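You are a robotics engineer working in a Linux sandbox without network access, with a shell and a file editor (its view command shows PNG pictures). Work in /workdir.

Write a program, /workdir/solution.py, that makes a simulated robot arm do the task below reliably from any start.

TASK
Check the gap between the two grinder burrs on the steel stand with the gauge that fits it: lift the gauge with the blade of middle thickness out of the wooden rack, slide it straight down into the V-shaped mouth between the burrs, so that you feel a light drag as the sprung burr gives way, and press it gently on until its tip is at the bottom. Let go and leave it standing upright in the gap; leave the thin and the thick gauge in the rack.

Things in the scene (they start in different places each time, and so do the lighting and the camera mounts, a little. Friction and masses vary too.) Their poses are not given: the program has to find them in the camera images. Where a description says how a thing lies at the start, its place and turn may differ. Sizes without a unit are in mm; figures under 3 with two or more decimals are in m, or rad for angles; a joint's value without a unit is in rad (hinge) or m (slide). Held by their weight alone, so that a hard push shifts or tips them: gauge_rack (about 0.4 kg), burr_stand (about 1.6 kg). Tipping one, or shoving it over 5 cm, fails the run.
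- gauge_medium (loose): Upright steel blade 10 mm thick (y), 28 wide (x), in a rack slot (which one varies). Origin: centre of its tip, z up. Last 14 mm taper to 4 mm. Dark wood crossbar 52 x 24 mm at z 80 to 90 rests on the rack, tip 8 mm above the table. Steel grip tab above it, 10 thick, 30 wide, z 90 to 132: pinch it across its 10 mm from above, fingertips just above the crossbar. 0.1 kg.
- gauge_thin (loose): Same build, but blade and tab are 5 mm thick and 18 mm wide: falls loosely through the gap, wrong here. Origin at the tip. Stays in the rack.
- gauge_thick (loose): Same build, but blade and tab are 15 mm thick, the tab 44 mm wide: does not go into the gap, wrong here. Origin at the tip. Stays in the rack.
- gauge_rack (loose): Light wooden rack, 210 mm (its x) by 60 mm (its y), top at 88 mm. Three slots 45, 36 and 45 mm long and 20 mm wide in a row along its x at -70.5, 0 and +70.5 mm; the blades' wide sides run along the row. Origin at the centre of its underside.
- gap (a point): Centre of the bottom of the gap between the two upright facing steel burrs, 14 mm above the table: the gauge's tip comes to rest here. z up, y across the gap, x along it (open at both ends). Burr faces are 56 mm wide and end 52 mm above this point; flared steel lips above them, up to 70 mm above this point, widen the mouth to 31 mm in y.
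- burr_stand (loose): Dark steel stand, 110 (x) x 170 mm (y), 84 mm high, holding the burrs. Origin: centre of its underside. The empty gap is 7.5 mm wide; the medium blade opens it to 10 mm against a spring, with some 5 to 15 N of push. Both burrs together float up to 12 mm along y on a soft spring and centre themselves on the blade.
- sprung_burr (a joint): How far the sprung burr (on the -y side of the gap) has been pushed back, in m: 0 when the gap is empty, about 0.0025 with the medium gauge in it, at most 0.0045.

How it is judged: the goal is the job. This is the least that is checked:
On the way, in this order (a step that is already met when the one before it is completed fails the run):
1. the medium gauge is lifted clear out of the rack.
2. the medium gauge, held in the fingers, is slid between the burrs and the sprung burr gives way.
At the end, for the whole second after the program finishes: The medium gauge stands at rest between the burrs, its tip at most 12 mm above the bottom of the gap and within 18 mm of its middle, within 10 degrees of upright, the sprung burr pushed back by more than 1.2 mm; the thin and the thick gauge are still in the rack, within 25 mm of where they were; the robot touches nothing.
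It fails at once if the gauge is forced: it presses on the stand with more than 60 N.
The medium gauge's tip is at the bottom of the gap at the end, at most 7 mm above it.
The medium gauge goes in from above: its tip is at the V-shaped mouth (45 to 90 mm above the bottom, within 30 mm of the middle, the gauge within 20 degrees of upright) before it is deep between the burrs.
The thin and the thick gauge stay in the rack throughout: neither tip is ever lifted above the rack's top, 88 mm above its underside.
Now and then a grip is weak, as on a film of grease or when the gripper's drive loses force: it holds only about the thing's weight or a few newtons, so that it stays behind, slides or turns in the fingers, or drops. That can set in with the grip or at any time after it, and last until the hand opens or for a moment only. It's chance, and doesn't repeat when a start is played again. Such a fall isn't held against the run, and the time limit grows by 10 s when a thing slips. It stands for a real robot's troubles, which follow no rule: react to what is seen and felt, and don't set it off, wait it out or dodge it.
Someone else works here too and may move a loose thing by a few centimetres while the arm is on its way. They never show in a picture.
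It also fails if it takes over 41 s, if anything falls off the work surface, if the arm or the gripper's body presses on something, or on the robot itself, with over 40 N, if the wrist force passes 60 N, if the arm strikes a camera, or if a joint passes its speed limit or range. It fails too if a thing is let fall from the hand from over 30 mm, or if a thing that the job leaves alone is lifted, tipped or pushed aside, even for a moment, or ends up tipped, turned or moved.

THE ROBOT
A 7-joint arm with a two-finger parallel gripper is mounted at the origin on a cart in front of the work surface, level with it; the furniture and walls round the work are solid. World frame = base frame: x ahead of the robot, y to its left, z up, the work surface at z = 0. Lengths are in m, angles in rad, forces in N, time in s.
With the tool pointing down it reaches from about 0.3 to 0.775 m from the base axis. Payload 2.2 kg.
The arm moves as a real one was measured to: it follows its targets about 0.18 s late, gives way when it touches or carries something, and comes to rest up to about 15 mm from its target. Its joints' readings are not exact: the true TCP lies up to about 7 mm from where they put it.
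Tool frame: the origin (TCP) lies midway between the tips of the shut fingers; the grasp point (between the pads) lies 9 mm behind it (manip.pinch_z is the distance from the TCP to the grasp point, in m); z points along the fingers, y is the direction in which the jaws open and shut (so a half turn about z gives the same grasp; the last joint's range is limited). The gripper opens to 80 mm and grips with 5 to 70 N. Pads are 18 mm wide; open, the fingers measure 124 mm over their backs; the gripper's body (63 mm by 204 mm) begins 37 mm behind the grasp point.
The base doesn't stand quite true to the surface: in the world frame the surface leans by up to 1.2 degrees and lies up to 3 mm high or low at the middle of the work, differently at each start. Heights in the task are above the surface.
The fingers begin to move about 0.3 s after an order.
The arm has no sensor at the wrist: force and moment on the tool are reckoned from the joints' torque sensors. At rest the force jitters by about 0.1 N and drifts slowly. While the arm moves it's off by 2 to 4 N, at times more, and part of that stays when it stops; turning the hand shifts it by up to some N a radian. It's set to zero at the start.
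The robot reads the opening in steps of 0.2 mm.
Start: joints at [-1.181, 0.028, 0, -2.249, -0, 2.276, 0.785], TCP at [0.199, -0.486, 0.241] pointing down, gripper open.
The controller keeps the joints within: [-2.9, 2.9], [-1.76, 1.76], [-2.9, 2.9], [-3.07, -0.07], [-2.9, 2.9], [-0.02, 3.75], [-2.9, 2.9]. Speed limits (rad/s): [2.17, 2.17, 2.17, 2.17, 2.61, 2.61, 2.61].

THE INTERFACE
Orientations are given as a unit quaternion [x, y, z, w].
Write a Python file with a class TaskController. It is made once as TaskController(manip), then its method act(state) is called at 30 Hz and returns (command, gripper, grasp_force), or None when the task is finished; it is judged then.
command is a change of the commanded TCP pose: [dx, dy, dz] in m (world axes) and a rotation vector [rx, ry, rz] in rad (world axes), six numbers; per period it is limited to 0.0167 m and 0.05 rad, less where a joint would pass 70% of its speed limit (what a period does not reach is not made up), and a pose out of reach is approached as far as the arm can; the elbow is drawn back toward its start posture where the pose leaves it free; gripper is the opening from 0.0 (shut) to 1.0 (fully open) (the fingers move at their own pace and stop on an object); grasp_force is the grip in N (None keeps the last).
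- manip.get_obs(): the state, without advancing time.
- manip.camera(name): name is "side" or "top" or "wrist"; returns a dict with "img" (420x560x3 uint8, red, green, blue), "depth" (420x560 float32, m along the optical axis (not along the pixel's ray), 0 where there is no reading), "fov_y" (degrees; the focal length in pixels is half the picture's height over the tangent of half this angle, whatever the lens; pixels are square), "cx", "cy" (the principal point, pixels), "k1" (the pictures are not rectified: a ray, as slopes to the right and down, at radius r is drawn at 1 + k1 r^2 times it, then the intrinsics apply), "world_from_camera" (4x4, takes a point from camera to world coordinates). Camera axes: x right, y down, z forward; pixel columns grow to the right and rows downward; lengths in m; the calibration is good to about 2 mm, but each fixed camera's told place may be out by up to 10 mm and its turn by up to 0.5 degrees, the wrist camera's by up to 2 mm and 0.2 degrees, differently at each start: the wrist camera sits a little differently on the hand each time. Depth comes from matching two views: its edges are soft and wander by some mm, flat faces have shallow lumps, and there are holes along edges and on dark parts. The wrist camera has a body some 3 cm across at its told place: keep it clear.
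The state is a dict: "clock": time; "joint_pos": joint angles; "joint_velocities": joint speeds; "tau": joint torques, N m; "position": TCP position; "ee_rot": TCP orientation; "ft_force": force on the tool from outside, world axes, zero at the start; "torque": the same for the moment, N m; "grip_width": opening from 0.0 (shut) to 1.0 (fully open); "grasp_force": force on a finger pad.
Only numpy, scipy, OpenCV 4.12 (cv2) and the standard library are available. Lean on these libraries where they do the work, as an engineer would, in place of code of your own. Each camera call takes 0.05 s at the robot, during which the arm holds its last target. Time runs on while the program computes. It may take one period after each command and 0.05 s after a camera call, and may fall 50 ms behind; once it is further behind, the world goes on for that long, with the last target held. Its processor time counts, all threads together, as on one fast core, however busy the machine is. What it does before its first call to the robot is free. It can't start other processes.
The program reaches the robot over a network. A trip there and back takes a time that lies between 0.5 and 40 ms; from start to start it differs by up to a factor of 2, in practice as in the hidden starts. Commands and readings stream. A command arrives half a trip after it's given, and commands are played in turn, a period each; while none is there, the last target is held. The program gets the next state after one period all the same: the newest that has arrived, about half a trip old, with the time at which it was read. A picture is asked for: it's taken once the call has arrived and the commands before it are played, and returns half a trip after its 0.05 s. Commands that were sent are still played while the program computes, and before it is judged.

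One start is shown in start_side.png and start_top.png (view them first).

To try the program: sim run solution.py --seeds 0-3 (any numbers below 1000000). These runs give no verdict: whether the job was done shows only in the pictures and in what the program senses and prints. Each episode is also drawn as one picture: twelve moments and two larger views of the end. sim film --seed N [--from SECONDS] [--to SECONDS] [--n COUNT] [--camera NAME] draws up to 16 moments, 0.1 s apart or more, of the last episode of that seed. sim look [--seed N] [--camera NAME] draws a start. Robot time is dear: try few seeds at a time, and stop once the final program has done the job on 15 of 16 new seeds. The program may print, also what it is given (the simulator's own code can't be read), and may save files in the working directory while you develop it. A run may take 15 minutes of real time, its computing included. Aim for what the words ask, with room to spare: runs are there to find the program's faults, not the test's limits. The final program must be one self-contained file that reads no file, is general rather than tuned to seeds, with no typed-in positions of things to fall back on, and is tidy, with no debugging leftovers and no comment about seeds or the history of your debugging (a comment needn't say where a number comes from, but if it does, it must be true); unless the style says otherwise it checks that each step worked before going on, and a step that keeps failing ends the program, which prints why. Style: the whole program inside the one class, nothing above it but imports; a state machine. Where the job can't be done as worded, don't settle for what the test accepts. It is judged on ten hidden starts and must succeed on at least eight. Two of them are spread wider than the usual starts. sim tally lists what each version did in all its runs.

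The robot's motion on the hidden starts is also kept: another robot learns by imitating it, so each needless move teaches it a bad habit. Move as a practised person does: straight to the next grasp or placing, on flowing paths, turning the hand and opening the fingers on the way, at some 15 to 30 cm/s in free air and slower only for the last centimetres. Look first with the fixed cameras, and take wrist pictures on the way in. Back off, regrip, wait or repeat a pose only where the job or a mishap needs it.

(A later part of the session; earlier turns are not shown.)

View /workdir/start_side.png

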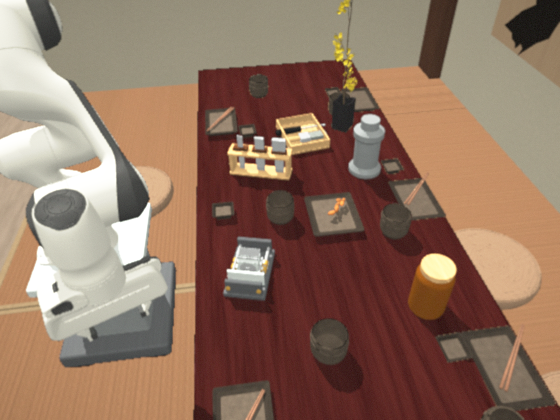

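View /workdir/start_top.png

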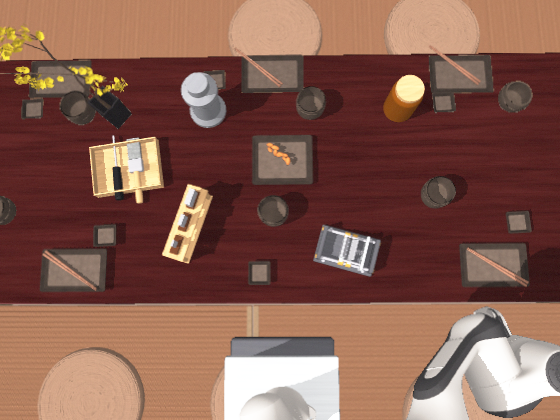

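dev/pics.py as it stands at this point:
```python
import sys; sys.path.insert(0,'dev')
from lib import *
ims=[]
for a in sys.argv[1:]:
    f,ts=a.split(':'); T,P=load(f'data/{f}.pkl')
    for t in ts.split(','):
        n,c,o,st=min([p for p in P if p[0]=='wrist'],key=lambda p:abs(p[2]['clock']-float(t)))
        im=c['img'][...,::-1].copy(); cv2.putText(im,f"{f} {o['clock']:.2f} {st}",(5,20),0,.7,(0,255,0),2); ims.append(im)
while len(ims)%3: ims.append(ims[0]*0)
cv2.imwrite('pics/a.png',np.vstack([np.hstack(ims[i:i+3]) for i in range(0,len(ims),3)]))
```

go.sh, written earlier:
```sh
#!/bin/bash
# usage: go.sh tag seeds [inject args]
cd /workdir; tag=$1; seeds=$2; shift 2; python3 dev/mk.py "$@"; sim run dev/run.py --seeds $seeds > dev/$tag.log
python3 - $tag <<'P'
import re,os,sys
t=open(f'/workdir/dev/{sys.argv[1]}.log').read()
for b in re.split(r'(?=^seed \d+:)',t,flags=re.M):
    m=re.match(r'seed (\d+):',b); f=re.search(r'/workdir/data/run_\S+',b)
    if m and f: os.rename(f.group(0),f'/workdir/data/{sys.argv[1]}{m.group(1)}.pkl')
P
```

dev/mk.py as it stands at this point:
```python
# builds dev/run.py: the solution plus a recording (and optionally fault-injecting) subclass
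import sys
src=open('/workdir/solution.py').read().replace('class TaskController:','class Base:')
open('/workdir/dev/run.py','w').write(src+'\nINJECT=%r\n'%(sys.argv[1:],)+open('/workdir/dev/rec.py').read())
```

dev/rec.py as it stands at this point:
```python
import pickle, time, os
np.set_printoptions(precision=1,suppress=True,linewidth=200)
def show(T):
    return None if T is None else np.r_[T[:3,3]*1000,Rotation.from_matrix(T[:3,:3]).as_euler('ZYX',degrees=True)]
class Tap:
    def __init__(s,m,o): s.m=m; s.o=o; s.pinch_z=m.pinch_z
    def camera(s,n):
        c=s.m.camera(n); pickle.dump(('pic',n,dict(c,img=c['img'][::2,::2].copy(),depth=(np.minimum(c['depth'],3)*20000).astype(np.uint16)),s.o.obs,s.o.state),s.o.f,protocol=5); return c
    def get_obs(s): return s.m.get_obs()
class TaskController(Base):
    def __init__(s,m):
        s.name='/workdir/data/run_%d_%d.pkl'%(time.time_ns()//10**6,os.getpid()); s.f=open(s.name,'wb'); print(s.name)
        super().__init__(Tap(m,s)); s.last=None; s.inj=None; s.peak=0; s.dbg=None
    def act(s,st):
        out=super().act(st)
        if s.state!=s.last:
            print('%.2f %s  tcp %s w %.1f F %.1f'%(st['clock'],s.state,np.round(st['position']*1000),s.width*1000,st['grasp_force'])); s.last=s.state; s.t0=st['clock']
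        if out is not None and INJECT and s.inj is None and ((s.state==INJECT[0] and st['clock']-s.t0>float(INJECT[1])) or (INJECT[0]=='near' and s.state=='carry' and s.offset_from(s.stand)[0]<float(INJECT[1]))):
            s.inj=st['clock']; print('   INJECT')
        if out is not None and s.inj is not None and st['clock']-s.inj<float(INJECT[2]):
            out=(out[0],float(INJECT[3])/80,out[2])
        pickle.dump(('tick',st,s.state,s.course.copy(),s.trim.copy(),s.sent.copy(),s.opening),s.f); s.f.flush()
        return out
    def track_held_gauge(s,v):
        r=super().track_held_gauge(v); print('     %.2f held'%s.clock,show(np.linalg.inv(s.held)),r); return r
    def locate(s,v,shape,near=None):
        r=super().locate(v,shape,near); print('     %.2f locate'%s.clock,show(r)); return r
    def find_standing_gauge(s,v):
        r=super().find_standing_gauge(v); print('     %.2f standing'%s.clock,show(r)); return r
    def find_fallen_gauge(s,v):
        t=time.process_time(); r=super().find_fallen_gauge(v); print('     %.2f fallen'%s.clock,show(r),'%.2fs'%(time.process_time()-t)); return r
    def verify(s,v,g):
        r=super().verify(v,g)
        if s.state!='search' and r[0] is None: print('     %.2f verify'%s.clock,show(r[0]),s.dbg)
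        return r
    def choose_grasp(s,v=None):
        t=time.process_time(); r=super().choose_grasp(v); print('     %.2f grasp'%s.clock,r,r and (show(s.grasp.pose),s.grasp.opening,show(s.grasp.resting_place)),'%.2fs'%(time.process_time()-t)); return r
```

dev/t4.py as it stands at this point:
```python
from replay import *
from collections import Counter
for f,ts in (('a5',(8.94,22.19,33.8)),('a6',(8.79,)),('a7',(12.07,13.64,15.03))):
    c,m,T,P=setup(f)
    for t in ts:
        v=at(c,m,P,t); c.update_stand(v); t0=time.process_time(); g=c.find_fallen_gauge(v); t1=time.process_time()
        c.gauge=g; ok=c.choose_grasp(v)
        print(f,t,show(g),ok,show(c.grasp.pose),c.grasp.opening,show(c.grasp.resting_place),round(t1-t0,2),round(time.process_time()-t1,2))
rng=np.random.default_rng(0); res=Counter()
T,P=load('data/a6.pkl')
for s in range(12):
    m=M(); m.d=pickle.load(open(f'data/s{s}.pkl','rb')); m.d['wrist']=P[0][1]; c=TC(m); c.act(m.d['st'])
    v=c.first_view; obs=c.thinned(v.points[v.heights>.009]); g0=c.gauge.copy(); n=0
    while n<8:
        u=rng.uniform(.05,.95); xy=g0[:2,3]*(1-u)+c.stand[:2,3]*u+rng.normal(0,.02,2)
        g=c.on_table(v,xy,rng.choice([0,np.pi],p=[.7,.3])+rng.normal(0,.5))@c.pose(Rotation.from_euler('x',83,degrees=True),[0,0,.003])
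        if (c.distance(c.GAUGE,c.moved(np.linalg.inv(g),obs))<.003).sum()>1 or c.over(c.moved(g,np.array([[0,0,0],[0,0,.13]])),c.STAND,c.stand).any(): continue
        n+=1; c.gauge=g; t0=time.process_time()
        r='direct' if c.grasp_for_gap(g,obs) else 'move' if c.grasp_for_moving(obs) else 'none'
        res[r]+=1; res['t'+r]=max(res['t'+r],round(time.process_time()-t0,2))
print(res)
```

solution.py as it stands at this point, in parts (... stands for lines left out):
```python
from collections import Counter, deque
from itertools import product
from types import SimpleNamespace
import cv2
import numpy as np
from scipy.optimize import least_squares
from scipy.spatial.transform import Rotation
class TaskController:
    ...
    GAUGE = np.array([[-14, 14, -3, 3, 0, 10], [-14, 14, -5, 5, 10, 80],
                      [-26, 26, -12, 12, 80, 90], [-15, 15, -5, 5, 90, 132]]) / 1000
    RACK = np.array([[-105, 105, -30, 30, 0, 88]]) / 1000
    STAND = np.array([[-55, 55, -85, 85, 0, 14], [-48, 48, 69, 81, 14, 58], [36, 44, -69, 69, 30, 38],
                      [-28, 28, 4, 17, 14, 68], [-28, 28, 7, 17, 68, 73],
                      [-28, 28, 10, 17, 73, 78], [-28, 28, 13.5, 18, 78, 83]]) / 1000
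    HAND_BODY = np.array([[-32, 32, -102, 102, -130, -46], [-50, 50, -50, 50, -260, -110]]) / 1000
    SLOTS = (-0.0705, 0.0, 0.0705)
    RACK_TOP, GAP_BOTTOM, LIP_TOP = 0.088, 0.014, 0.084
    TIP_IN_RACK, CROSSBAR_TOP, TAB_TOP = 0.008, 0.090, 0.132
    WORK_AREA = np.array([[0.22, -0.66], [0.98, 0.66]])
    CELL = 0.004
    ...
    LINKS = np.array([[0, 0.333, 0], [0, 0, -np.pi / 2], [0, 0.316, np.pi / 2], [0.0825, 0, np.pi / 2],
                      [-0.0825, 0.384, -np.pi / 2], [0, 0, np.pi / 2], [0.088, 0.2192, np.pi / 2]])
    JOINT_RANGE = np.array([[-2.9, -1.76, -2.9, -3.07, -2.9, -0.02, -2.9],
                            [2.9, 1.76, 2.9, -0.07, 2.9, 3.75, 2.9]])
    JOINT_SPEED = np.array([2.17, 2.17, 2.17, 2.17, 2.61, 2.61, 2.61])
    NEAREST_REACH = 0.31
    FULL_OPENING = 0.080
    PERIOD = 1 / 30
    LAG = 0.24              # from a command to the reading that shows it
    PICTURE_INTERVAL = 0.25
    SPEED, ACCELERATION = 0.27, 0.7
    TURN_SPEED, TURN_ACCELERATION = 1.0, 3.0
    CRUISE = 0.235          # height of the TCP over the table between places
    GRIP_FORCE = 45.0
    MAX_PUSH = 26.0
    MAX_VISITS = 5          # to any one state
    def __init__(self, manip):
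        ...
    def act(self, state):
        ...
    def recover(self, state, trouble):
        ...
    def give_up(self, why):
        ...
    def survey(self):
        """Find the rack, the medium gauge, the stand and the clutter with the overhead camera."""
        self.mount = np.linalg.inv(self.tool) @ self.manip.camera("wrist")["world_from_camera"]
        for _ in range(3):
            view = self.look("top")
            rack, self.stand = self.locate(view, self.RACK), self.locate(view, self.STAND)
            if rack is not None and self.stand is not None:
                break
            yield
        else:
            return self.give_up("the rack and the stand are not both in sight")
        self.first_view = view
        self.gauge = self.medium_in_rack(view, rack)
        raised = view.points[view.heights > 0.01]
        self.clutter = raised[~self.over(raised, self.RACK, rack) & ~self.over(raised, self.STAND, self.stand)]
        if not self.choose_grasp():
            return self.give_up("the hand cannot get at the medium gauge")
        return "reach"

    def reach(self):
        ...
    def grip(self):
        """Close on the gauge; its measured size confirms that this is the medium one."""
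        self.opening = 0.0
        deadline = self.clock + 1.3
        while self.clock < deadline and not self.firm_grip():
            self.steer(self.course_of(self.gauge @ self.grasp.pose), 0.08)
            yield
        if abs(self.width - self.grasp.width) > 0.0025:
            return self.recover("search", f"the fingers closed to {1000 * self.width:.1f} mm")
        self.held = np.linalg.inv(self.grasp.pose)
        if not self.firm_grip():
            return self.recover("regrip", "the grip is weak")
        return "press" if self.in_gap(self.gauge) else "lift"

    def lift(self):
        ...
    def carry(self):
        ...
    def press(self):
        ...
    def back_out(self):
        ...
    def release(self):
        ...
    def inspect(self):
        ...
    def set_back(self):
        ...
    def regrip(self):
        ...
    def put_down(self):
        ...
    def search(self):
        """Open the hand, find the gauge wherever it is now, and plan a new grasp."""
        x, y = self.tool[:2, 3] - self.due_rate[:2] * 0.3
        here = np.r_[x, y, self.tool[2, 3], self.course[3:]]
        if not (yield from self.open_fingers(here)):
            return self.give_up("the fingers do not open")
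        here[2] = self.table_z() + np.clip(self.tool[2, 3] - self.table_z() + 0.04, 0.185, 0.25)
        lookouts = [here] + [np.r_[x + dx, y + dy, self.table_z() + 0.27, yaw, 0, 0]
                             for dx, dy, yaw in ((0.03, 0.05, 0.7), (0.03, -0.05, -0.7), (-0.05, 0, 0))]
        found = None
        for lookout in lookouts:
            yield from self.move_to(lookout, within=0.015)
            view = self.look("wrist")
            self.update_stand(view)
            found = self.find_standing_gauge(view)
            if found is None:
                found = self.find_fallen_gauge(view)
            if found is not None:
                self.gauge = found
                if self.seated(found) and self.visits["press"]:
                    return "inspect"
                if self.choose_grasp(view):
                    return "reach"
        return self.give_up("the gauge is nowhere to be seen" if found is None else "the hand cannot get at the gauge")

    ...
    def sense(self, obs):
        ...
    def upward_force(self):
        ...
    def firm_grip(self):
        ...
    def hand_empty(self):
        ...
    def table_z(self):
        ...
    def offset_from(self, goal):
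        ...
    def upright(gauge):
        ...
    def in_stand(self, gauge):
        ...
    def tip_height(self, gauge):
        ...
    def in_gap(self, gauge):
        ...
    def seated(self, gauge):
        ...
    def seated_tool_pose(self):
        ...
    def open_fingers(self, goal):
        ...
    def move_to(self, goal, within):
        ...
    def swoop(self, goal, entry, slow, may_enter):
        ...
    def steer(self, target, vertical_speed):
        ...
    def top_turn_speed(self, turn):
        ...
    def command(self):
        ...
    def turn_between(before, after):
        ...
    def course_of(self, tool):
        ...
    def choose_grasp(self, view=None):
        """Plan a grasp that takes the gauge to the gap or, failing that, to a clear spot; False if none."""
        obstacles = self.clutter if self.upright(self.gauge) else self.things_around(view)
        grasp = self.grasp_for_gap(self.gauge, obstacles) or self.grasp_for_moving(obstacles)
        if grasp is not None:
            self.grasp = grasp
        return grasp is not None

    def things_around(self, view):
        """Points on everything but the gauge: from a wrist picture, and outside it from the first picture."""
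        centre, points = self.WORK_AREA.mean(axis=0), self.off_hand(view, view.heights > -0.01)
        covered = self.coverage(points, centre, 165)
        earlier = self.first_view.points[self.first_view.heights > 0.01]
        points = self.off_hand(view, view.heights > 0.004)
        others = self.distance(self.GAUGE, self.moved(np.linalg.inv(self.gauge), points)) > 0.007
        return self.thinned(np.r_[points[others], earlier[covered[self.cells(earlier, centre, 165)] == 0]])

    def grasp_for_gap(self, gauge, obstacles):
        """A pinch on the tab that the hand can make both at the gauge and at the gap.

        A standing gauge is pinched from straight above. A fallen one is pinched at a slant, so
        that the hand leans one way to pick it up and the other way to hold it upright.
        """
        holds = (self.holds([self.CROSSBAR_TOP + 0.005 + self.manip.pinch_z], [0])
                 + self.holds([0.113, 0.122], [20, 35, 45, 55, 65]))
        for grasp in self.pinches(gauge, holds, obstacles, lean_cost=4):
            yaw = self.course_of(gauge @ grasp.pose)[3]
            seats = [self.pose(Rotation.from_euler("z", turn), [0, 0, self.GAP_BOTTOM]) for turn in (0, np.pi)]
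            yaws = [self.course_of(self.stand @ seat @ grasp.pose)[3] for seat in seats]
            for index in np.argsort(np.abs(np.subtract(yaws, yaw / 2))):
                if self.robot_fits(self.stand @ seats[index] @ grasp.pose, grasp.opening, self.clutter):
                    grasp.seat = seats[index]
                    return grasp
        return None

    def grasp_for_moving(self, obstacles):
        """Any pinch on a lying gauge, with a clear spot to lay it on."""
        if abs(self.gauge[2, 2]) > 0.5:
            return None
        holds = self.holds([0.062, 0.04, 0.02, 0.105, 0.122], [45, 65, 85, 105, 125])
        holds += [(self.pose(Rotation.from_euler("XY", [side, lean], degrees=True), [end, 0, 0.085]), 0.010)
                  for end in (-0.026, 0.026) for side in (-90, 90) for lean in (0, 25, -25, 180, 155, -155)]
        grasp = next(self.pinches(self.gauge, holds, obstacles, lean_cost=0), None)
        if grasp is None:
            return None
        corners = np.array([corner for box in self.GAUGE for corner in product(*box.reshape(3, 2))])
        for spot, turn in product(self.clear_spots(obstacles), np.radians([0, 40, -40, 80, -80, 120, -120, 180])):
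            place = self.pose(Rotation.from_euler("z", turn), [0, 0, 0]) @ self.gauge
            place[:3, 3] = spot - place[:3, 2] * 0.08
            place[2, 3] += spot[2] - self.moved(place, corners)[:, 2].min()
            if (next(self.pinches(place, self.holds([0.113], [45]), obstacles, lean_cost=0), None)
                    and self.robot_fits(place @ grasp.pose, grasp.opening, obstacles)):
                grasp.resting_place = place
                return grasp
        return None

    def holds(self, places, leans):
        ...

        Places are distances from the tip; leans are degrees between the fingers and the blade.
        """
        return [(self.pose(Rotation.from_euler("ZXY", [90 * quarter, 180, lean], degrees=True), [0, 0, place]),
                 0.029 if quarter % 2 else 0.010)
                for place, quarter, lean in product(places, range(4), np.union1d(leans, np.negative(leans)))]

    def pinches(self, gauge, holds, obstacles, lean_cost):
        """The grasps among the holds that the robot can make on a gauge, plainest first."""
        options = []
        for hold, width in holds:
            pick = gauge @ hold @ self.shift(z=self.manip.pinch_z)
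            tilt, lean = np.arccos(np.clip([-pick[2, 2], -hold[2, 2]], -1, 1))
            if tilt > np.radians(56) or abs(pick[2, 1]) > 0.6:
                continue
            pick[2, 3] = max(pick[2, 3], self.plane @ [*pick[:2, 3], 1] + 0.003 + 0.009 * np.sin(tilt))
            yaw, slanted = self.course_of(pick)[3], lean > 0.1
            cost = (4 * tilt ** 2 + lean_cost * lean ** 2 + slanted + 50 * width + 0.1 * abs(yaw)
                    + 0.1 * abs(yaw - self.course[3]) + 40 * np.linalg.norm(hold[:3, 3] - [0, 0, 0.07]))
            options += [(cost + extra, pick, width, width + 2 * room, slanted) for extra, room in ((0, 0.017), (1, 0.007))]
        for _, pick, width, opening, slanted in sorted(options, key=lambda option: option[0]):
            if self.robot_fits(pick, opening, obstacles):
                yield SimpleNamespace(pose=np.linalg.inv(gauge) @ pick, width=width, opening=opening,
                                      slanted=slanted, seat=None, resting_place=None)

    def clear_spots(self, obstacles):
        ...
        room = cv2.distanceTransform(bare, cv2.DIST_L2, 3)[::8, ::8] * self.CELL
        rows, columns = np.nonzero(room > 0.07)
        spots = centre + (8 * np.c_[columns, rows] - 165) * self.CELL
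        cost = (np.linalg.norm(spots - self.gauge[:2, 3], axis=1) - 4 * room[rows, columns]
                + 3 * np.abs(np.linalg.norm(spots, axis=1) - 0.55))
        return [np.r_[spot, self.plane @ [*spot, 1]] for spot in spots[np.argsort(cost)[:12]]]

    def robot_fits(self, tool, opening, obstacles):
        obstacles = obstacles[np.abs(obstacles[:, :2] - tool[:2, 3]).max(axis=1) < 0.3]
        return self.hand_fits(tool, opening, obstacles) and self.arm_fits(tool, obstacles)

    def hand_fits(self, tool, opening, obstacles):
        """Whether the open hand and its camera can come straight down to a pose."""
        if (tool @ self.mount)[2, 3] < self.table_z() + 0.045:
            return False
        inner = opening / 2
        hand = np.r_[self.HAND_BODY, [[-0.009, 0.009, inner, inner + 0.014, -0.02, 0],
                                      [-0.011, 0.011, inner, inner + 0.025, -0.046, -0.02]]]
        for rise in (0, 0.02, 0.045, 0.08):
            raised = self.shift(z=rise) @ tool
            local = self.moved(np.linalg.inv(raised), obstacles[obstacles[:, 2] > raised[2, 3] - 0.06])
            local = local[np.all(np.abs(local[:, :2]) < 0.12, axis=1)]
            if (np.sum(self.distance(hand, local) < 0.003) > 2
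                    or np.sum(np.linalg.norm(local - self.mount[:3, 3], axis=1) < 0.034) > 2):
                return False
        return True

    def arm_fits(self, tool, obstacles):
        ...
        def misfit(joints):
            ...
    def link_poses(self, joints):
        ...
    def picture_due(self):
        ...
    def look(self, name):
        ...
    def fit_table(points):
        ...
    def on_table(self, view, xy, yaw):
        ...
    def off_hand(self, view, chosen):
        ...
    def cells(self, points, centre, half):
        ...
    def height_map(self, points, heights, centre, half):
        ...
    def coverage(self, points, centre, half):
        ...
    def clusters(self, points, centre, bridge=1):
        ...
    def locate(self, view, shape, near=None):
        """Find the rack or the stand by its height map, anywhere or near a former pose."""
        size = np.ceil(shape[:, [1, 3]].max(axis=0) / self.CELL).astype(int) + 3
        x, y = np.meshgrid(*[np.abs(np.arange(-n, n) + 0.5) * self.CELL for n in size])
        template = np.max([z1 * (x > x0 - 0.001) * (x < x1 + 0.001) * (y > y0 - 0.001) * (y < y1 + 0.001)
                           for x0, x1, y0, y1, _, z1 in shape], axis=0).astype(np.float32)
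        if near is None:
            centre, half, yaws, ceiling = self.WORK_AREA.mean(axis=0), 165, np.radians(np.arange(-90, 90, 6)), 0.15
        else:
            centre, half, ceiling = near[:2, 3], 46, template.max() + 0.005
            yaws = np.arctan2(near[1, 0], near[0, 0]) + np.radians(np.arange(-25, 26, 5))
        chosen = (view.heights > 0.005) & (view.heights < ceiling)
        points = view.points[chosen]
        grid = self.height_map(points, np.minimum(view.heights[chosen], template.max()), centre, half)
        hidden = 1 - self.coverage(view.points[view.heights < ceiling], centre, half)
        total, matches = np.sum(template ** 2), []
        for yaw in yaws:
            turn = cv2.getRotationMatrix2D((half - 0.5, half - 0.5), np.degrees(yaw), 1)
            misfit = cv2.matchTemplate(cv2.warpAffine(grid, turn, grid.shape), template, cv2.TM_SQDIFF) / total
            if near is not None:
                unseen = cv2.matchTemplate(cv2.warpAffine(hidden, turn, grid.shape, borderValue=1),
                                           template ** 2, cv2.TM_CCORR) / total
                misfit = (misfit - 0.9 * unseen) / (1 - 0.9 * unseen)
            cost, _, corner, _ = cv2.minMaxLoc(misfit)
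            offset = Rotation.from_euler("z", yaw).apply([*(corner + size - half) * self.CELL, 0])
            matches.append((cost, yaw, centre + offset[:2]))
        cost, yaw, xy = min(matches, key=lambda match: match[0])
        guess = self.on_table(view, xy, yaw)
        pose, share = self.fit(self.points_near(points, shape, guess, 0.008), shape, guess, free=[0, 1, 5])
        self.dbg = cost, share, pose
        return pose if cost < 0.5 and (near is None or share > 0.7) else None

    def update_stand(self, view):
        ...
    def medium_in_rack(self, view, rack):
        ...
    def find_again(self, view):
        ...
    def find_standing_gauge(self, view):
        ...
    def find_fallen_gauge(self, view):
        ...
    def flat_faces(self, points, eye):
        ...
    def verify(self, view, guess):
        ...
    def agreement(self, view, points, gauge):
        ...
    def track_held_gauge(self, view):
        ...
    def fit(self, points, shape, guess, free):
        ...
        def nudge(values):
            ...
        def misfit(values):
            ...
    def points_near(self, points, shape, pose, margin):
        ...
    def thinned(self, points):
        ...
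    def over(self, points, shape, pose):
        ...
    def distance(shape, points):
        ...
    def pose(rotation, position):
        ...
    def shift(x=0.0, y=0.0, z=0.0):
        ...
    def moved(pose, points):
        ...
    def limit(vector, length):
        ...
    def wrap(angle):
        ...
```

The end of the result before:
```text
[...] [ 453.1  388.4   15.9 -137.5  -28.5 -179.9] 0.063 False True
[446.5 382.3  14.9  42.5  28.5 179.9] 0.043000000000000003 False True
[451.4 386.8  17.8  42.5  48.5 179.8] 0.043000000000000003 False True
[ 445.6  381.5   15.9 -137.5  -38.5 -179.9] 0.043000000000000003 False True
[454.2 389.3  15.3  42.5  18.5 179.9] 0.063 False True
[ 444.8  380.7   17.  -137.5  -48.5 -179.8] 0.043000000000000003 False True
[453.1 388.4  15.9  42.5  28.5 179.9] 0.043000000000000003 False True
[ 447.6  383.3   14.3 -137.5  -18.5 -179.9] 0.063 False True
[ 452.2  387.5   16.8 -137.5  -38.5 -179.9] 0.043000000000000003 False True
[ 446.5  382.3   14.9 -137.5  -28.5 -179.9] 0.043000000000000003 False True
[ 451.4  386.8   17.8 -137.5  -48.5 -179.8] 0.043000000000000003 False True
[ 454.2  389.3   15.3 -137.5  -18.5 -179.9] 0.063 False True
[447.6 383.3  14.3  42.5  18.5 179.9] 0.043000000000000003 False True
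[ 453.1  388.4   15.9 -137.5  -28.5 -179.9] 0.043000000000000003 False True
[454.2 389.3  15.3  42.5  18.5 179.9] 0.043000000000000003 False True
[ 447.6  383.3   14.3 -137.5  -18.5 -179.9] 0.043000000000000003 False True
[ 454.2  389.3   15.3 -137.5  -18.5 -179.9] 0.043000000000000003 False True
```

```bash
cd /workdir; python3 - <<'E'
exec(open('dev/ed.py').read())
import re
s=re.sub(r'\n *self\.dbg = [^\n]*','',s)
rep("share > 0.7) else None","share > 0.75) else None")
rep('return "press" if self.in_gap(self.gauge) else "lift"','return "back_out" if self.in_gap(self.gauge) else "lift"')
rep('if self.seated(found) and self.visits["press"]:','if self.seated(found) and self.visits["release"]:')
rep('''        self.first_view = view
        self.gauge = self.medium_in_rack(view, rack)
        raised = view.points[view.heights > 0.01]
''','''        self.first_view = view
        self.gauge = self.medium_in_rack(view, rack)
        own_hand = (view.heights > 0.12) & (np.linalg.norm(view.points[:, :2] - self.tool[:2, 3], axis=1) < 0.2)
        self.things = raised = view.points[(view.heights > 0.01) & ~own_hand]
''')
rep('''        earlier = self.first_view.points[self.first_view.heights > 0.01]
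''','''        unseen = self.things[covered[self.cells(self.things, centre, 165)] == 0]
''')
rep("earlier[covered[self.cells(earlier, centre, 165)] == 0]])","unseen])")
rep('''        grasp = self.grasp_for_gap(self.gauge, obstacles) or self.grasp_for_moving(obstacles)
''','''        holds = (self.holds([self.CROSSBAR_TOP + 0.005 + self.manip.pinch_z], [0])
                 + self.holds([0.113, 0.122], [20, 35, 45, 55, 65]))
        grasp = self.grasp_for_gap(self.gauge, holds, obstacles) or self.grasp_for_moving(obstacles)
''')
rep("def grasp_for_gap(self, gauge, obstacles):","def grasp_for_gap(self, gauge, holds, obstacles, margin=0.003):")
rep('''        holds = (self.holds([self.CROSSBAR_TOP + 0.005 + self.manip.pinch_z], [0])
                 + self.holds([0.113, 0.122], [20, 35, 45, 55, 65]))
        for grasp in self.pinches(gauge, holds, obstacles, lean_cost=4):
''','''        holds = [(hold, width) for hold, width in holds if hold[2, 0] < 0.4]    # else the hand hides the stand
        for grasp in self.pinches(gauge, holds, obstacles, lean_cost=4, margin=margin):
''')
rep('''            if (next(self.pinches(place, self.holds([0.113], [45]), obstacles, lean_cost=0), None)
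''','''            if (self.grasp_for_gap(place, self.holds([0.113], [45]), obstacles, margin=0.02)
''')
rep("def pinches(self, gauge, holds, obstacles, lean_cost):","def pinches(self, gauge, holds, obstacles, lean_cost, margin=0.003):")
rep("if self.robot_fits(pick, opening, obstacles):","if self.robot_fits(pick, opening, obstacles, margin):")
rep("def robot_fits(self, tool, opening, obstacles):","def robot_fits(self, tool, opening, obstacles, margin=0.003):")
rep("self.hand_fits(tool, opening, obstacles) and","self.hand_fits(tool, opening, obstacles, margin) and")
rep("def hand_fits(self, tool, opening, obstacles):","def hand_fits(self, tool, opening, obstacles, margin):")
rep("self.distance(hand, local) < 0.003","self.distance(hand, local) < margin")
rep("axis=1) < 0.034) > 2","axis=1) < 0.031 + margin) > 2")
rep("np.abs(local[:, :2]) < 0.12, axis=1","np.abs(local[:, :2]) < 0.13, axis=1")
save()
r=open('dev/rec.py').read().replace(",show(r[0]),s.dbg)",",show(r[0]))"); open('dev/rec.py','w').write(r)
E
cd dev; sed -i "s/r='direct' if c.grasp_for_gap(g,obs)/r='direct' if c.grasp_for_gap(g,c.holds([0.113, 0.122], [20, 35, 45, 55, 65]),obs)/" t4.py;  OMP_NUM_THREADS=1 python3 t4.py; cd ..
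dev/go.sh g 13 lift 0.65 0.3 18 ; dev/go.sh h 15 near 0.05 0.3 18; dev/go.sh i 16-17 near 0.13 0.3 18; cat dev/[ghi].log | grep -v -e ' held ' -e ' locate ' -e 'standing \['
```

```text
a5 8.94 [474.7 109.2   0.3 -11.8  -0.8  84. ] False [ -0.   0.  95.   0.   0. 180.] 0.044000000000000004 None 0.46 0.65
a5 22.19 [476.2 109.3   0.3 -11.4  -1.6  84. ] True [ 26.   -8.8  85.  180.    0.  -90. ] 0.044000000000000004 [436.  249.9  -0.2 -11.4  -1.6  84. ] 0.34 0.49
a5 33.8 [477.2 110.5  -0.3 -12.5  -0.4  83.9] True [ 26.   -8.1  85.1 180.    0.  -90. ] 0.044000000000000004 [383.3 242.6  -0.6  27.5  -0.4  83.9] 0.41 0.51
a6 8.79 [446.3 -33.1   6.8  25.6   0.2  83.4] True [ -0.   -5.9 106.8  90.   45.  180. ] 0.063 None 0.44 0.03
a7 12.07 [465.4  82.    3.  -41.   -1.1  84.5] True [-26.   -8.3  85.1   0.    0.   90. ] 0.044000000000000004 [498.  -54.    6.2  39.   -1.1  84.5] 0.57 0.11
a7 13.64 [467.8  83.6   5.5 -41.   -1.   84.7] True [ -0.   -8.  118.3  90.   65.  180. ] 0.043000000000000003 None 0.62 0.07
a7 15.03 [468.6  84.    7.3 -41.   -1.3  84.8] True [-26.   -8.4  85.    0.    0.   90. ] 0.044000000000000004 [498.  -85.9  10.9  39.   -1.3  84.8] 0.57 0.26
Counter({'move': 44, 'direct': 35, 'none': 17, 'tnone': 1.84, 'tmove': 0.61, 'tdirect': 0.13})
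seed 13: ran (38.35 s, 1.91 s of it while the program computed)
  peaks (forces smoothed over 0.04 s; joint_speed as a share of its limit): {'wrist_N': 5.51, 'joint_speed': 0.61}; upsets: ['burr_stand was moved 32 mm at 24.0 s']
  printed:
    /workdir/data/run_1799219230205_2326.pkl
         0.00 grasp True (array([  0.,  -0.,  95.,   0.,   0., 180.]), 0.044000000000000004, None) 0.02s
    0.00 reach  tcp [ 200. -486.  242.] w 80.0 F 0.0
    4.64 grip  tcp [630. 269. 120.] w 43.9 F 0.0
    5.38 lift  tcp [630. 272. 104.] w 9.7 F 45.0
       INJECT
    6.10 carry  tcp [626. 270. 179.] w 9.7 F 45.0
    6.9 s, carry: the gauge dropped.
    6.90 search  tcp [643. 153. 238.] w 4.1 F 0.0
         8.40 standing None
         8.40 fallen [648.  218.    7.7 -27.7  -0.8  83.8] 0.48s
         8.40 grasp True (array([  0.1,  -3.6,  58.8,  90. ,  65. , 180. ]), 0.063, array([ 527.7,  147.7,    6.8, -107.7,   -0.8,   83.8])) 0.41s
    8.40 reach  tcp [630. 221. 258.] w 43.9 F 0.0
    12.35 grip  tcp [616. 167.  23.] w 63.0 F 0.0
    13.08 lift  tcp [618. 169.  11.] w 27.4 F 44.9
    13.3 s, lift: the grip went weak.
    13.28 set_back  tcp [618. 169.  11.] w 27.6 F 18.9
    13.7 s, set_back: the gauge slid out.
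    13.68 search  tcp [625. 170.  28.] w 3.6 F 0.0
         15.58 standing None
         15.58 fallen [653.8 214.8   6.3 -30.   -0.1  83.8] 0.33s
         15.58 grasp True (array([   0. ,   -3.7,   58.7,   90. ,   65. , -180. ]), 0.063, array([555.8, -79.2,   8. , -30. ,  -0.1,  83.8])) 0.29s
    15.58 reach  tcp [627. 170. 176.] w 63.0 F 0.0
    18.25 grip  tcp [621. 166.  21.] w 63.0 F 0.0
    18.98 lift  tcp [624. 166.  10.] w 27.4 F 44.9
    19.2 s, lift: the grip went weak.
    19.22 set_back  tcp [624. 167.  10.] w 27.6 F 18.7
    20.12 regrip  tcp [618. 166.  13.] w 27.4 F 45.0
    20.58 grip  tcp [619. 165.  12.] w 38.1 F 0.0
    21.32 lift  tcp [623. 166.   9.] w 27.4 F 44.9
    22.38 put_down  tcp [629. 168. 139.] w 27.4 F 44.9
    25.62 search  tcp [ 526. -130.   13.] w 27.4 F 44.9
         27.35 standing None
         27.35 fallen [559.2 -86.1   4.2 -33.   -0.5  83.1] 0.52s
         27.35 grasp True (array([  0. ,  -6.2, 106.8,  90. ,  45. , 180. ]), 0.063, None) 0.04s
    27.35 reach  tcp [ 527. -131.  176.] w 63.0 F 0.0
    30.26 grip  tcp [ 499. -174.   22.] w 63.0 F 0.0
    30.96 lift  tcp [ 502. -175.   10.] w 29.6 F 44.5
    32.33 carry  tcp [ 503. -174.  191.] w 29.6 F 44.2
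    34.51 press  tcp [ 652. -295.  188.] w 29.6 F 44.2
    35.77 release  tcp [ 645. -299.  125.] w 29.6 F 44.3
    36.27 inspect  tcp [ 646. -300.  126.] w 37.3 F 0.0
    37.0 s: done, the tip is 0.6 mm above the bottom.
    36.98 None  tcp [ 652. -298.  184.] w 63.0 F 0.0
seed 13 drawn, picture: /workdir/pics/film_39_13.png
1 run
seed 15: ran (11.24 s, 0.17 s of it while the program computed)
  peaks (forces smoothed over 0.04 s; joint_speed as a share of its limit): {'wrist_N': 14.27, 'joint_speed': 0.29}
  printed:
    /workdir/data/run_1799219314377_2355.pkl
         0.00 grasp True (array([  0.,   0.,  95.,   0.,   0., 180.]), 0.044000000000000004, None) 0.02s
    0.00 reach  tcp [ 200. -486.  242.] w 80.0 F 0.0
    4.20 grip  tcp [541. 159. 118.] w 43.9 F 0.0
    4.93 lift  tcp [542. 157. 105.] w 9.7 F 45.0
    5.73 carry  tcp [545. 158. 187.] w 9.7 F 45.0
       INJECT
    7.63 press  tcp [477. -99. 176.] w 17.9 F 1.5
    8.70 release  tcp [ 479. -105.  131.] w 9.7 F 45.0
    9.20 inspect  tcp [ 479. -105.  132.] w 17.2 F 0.0
    9.9 s: done, the tip is -0.2 mm above the bottom.
    9.87 None  tcp [ 478. -104.  178.] w 43.9 F 0.0
seed 15 drawn, picture: /workdir/pics/film_40_15.png
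1 run
seed 16: ran (22.21 s, 0.71 s of it while the program computed)
  peaks (forces smoothed over 0.04 s; joint_speed as a share of its limit): {'wrist_N': 7.54, 'joint_speed': 0.58}; upsets: ['burr_stand was moved 20 mm at 6.6 s']
  printed:
    /workdir/data/run_1799219357608_2382.pkl
         0.00 grasp True (array([  0.,   0.,  95.,   0.,   0., 180.]), 0.044000000000000004, None) 0.02s
    0.00 reach  tcp [ 200. -486.  242.] w 80.0 F 0.0
    4.03 grip  tcp [453. 144. 120.] w 43.9 F 0.0
    4.72 lift  tcp [454. 144. 108.] w 9.7 F 40.9
    5.52 carry  tcp [458. 145. 186.] w 9.7 F 45.0
       INJECT
    7.5 s, carry: the gauge dropped.
    7.48 search  tcp [ 517. -173.  217.] w 3.4 F 0.0
         8.45 standing None
         8.45 fallen [ 609.  -123.9   10.7   17.6    0.2   82.4] 0.63s
         8.45 grasp True (array([ -0. ,  -4.8, 105.8,  90. ,  35. , 180. ]), 0.063, None) 0.04s
    8.45 reach  tcp [ 514. -169.  233.] w 43.9 F 0.0
    13.28 grip  tcp [ 637. -227.   25.] w 63.0 F 0.0
    13.97 lift  tcp [ 636. -224.   14.] w 29.6 F 44.5
    15.31 carry  tcp [ 635. -227.  193.] w 29.6 F 44.5
    18.25 press  tcp [ 523. -185.  198.] w 29.6 F 44.5
    19.57 release  tcp [ 517. -185.  128.] w 29.6 F 44.4
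    20.07 inspect  tcp [ 519. -186.  128.] w 37.8 F 0.0
    20.8 s: done, the tip is 0.4 mm above the bottom.
    20.84 None  tcp [ 529. -185.  190.] w 63.0 F 0.0
seed 17: ran (30.22 s, 1.13 s of it while the program computed)
  peaks (forces smoothed over 0.04 s; joint_speed as a share of its limit): {'wrist_N': 10.07, 'joint_speed': 0.44}
  printed:
    /workdir/data/run_1799219357702_2383.pkl
         0.00 grasp True (array([  0.,  -0.,  95.,   0.,   0., 180.]), 0.044000000000000004, None) 0.02s
    0.00 reach  tcp [ 200. -486.  242.] w 80.0 F 0.0
    4.48 grip  tcp [597. 217. 123.] w 43.9 F 0.0
    5.22 lift  tcp [598. 219. 110.] w 9.7 F 44.9
    5.4 s, lift: the grip went weak.
    5.42 set_back  tcp [598. 220. 110.] w 9.9 F 14.2
    5.75 regrip  tcp [600. 222. 131.] w 9.9 F 4.2
    6.79 grip  tcp [592. 218. 118.] w 43.9 F 0.0
    7.53 lift  tcp [593. 219. 111.] w 9.7 F 45.0
    8.33 carry  tcp [596. 219. 195.] w 9.7 F 45.0
       INJECT
    10.9 s, carry: the gauge dropped.
    10.88 search  tcp [ 618. -275.  196.] w 3.4 F 0.0
         11.84 grasp True (array([  0.,   0.,  95.,   0.,   0., 180.]), 0.044000000000000004, None) 0.02s
    11.84 reach  tcp [ 619. -268.  212.] w 43.9 F 0.0
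    13.30 grip  tcp [ 610. -279.  112.] w 43.9 F 0.0
    13.9 s, grip: the fingers closed to 17.5 mm.
    13.93 search  tcp [ 612. -278.  101.] w 17.5 F 37.0
         15.27 grasp True (array([  0.,   0.,  95.,   0.,   0., 180.]), 0.044000000000000004, None) 0.02s
    15.27 reach  tcp [ 610. -278.  172.] w 43.9 F 0.0
         15.53 standing None
         15.53 verify None
         15.81 standing None
         15.81 verify None
    16.24 grip  tcp [ 618. -254.  123.] w 43.9 F 0.0
    17.6 s, grip: the fingers closed to 0.5 mm.
    17.57 search  tcp [ 619. -253.  108.] w 0.5 F 0.0
         18.84 standing None
         18.84 fallen [ 628.3 -142.6  128.7   -5.5    0.   131.4] 0.33s
         18.84 grasp False False 0.02s
         20.11 standing None
         20.11 fallen [ 618.9 -272.9   17.4  175.3    1.3   48.6] 0.68s
         20.11 grasp True (array([   0. ,   -3. ,  104.7,  -90. ,  -20. , -180. ]), 0.063, None) 0.03s
    20.11 reach  tcp [ 646. -201.  272.] w 43.9 F 0.0
         22.31 verify None
    23.08 grip  tcp [ 624. -186.   97.] w 63.0 F 0.0
    23.78 lift  tcp [ 624. -186.   87.] w 29.6 F 40.0
    24.72 carry  tcp [ 630. -187.  192.] w 29.3 F 45.0
    26.23 press  tcp [ 621. -286.  182.] w 29.3 F 45.0
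    27.61 release  tcp [ 625. -282.  118.] w 29.3 F 45.0
    28.11 inspect  tcp [ 625. -282.  119.] w 37.1 F 0.0
    28.8 s: done, the tip is 0.2 mm above the bottom.
    28.84 None  tcp [ 625. -286.  180.] w 63.0 F 0.0
seed 16 drawn, picture: /workdir/pics/film_42_16.png
seed 17 drawn, picture: /workdir/pics/film_42_17.png
2 run
```

```bash
cd /workdir; awk '/^seed 17:/{p=1} p' dev/i.log | sed -n '28,62p'; python3 dev/pics.py i17:11.84,12.9,15.27,15.81,18.84,20.11
```

View /workdir/pics/a.png

```text
         10.43 held [  0.2  -0.   92.7   0.    1.  180. ] True
         10.43 locate [ 624.6 -284.     1.6   -4.7   -0.7   -0.4]
         10.71 held [  0.2  -0.   92.7   0.    1.  180. ] True
         10.71 locate [ 623.6 -284.     0.8   -4.8   -0.6   -0.4]
    10.9 s, carry: the gauge dropped.
    10.88 search  tcp [ 618. -275.  196.] w 3.4 F 0.0
         11.84 locate [ 623.9 -284.4    0.7   -4.5   -0.6   -0.5]
         11.84 standing [ 612.5 -282.1    3.4   -3.3   -0.6   -0.5]
         11.84 grasp True (array([  0.,   0.,  95.,   0.,   0., 180.]), 0.044000000000000004, None) 0.02s
    11.84 reach  tcp [ 619. -268.  212.] w 43.9 F 0.0
         12.12 standing [ 612.7 -282.3    3.4   -1.9   -0.6   -0.5]
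         12.38 standing [ 612.5 -281.4    3.    -2.1   -0.6   -0.5]
         12.66 standing [ 612.8 -280.2    3.4   -2.    -0.6   -0.4]
         12.93 standing [ 612.6 -279.1    3.5   -3.6   -0.7   -0.4]
    13.30 grip  tcp [ 610. -279.  112.] w 43.9 F 0.0
    13.9 s, grip: the fingers closed to 17.5 mm.
    13.93 search  tcp [ 612. -278.  101.] w 17.5 F 37.0
         15.27 locate [ 623.7 -284.6    0.5   -4.4   -0.7   -0.4]
         15.27 standing [ 619.1 -253.7   14.3   -2.6   -0.6   -0.4]
         15.27 grasp True (array([  0.,   0.,  95.,   0.,   0., 180.]), 0.044000000000000004, None) 0.02s
    15.27 reach  tcp [ 610. -278.  172.] w 43.9 F 0.0
         15.53 standing None
         15.53 verify None
         15.81 standing None
         15.81 verify None
    16.24 grip  tcp [ 618. -254.  123.] w 43.9 F 0.0
    17.6 s, grip: the fingers closed to 0.5 mm.
    17.57 search  tcp [ 619. -253.  108.] w 0.5 F 0.0
         18.84 locate [ 624.1 -284.9    0.9   -4.2   -0.7   -0.4]
         18.84 standing None
         18.84 fallen [ 628.3 -142.6  128.7   -5.5    0.   131.4] 0.33s
         18.84 grasp False False 0.02s
         20.11 locate [ 624.5 -288.4    1.9   -4.8   -0.9   -0.4]
         20.11 standing None
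         20.11 fallen [ 618.9 -272.9   17.4  175.3    1.3   48.6] 0.68s
```

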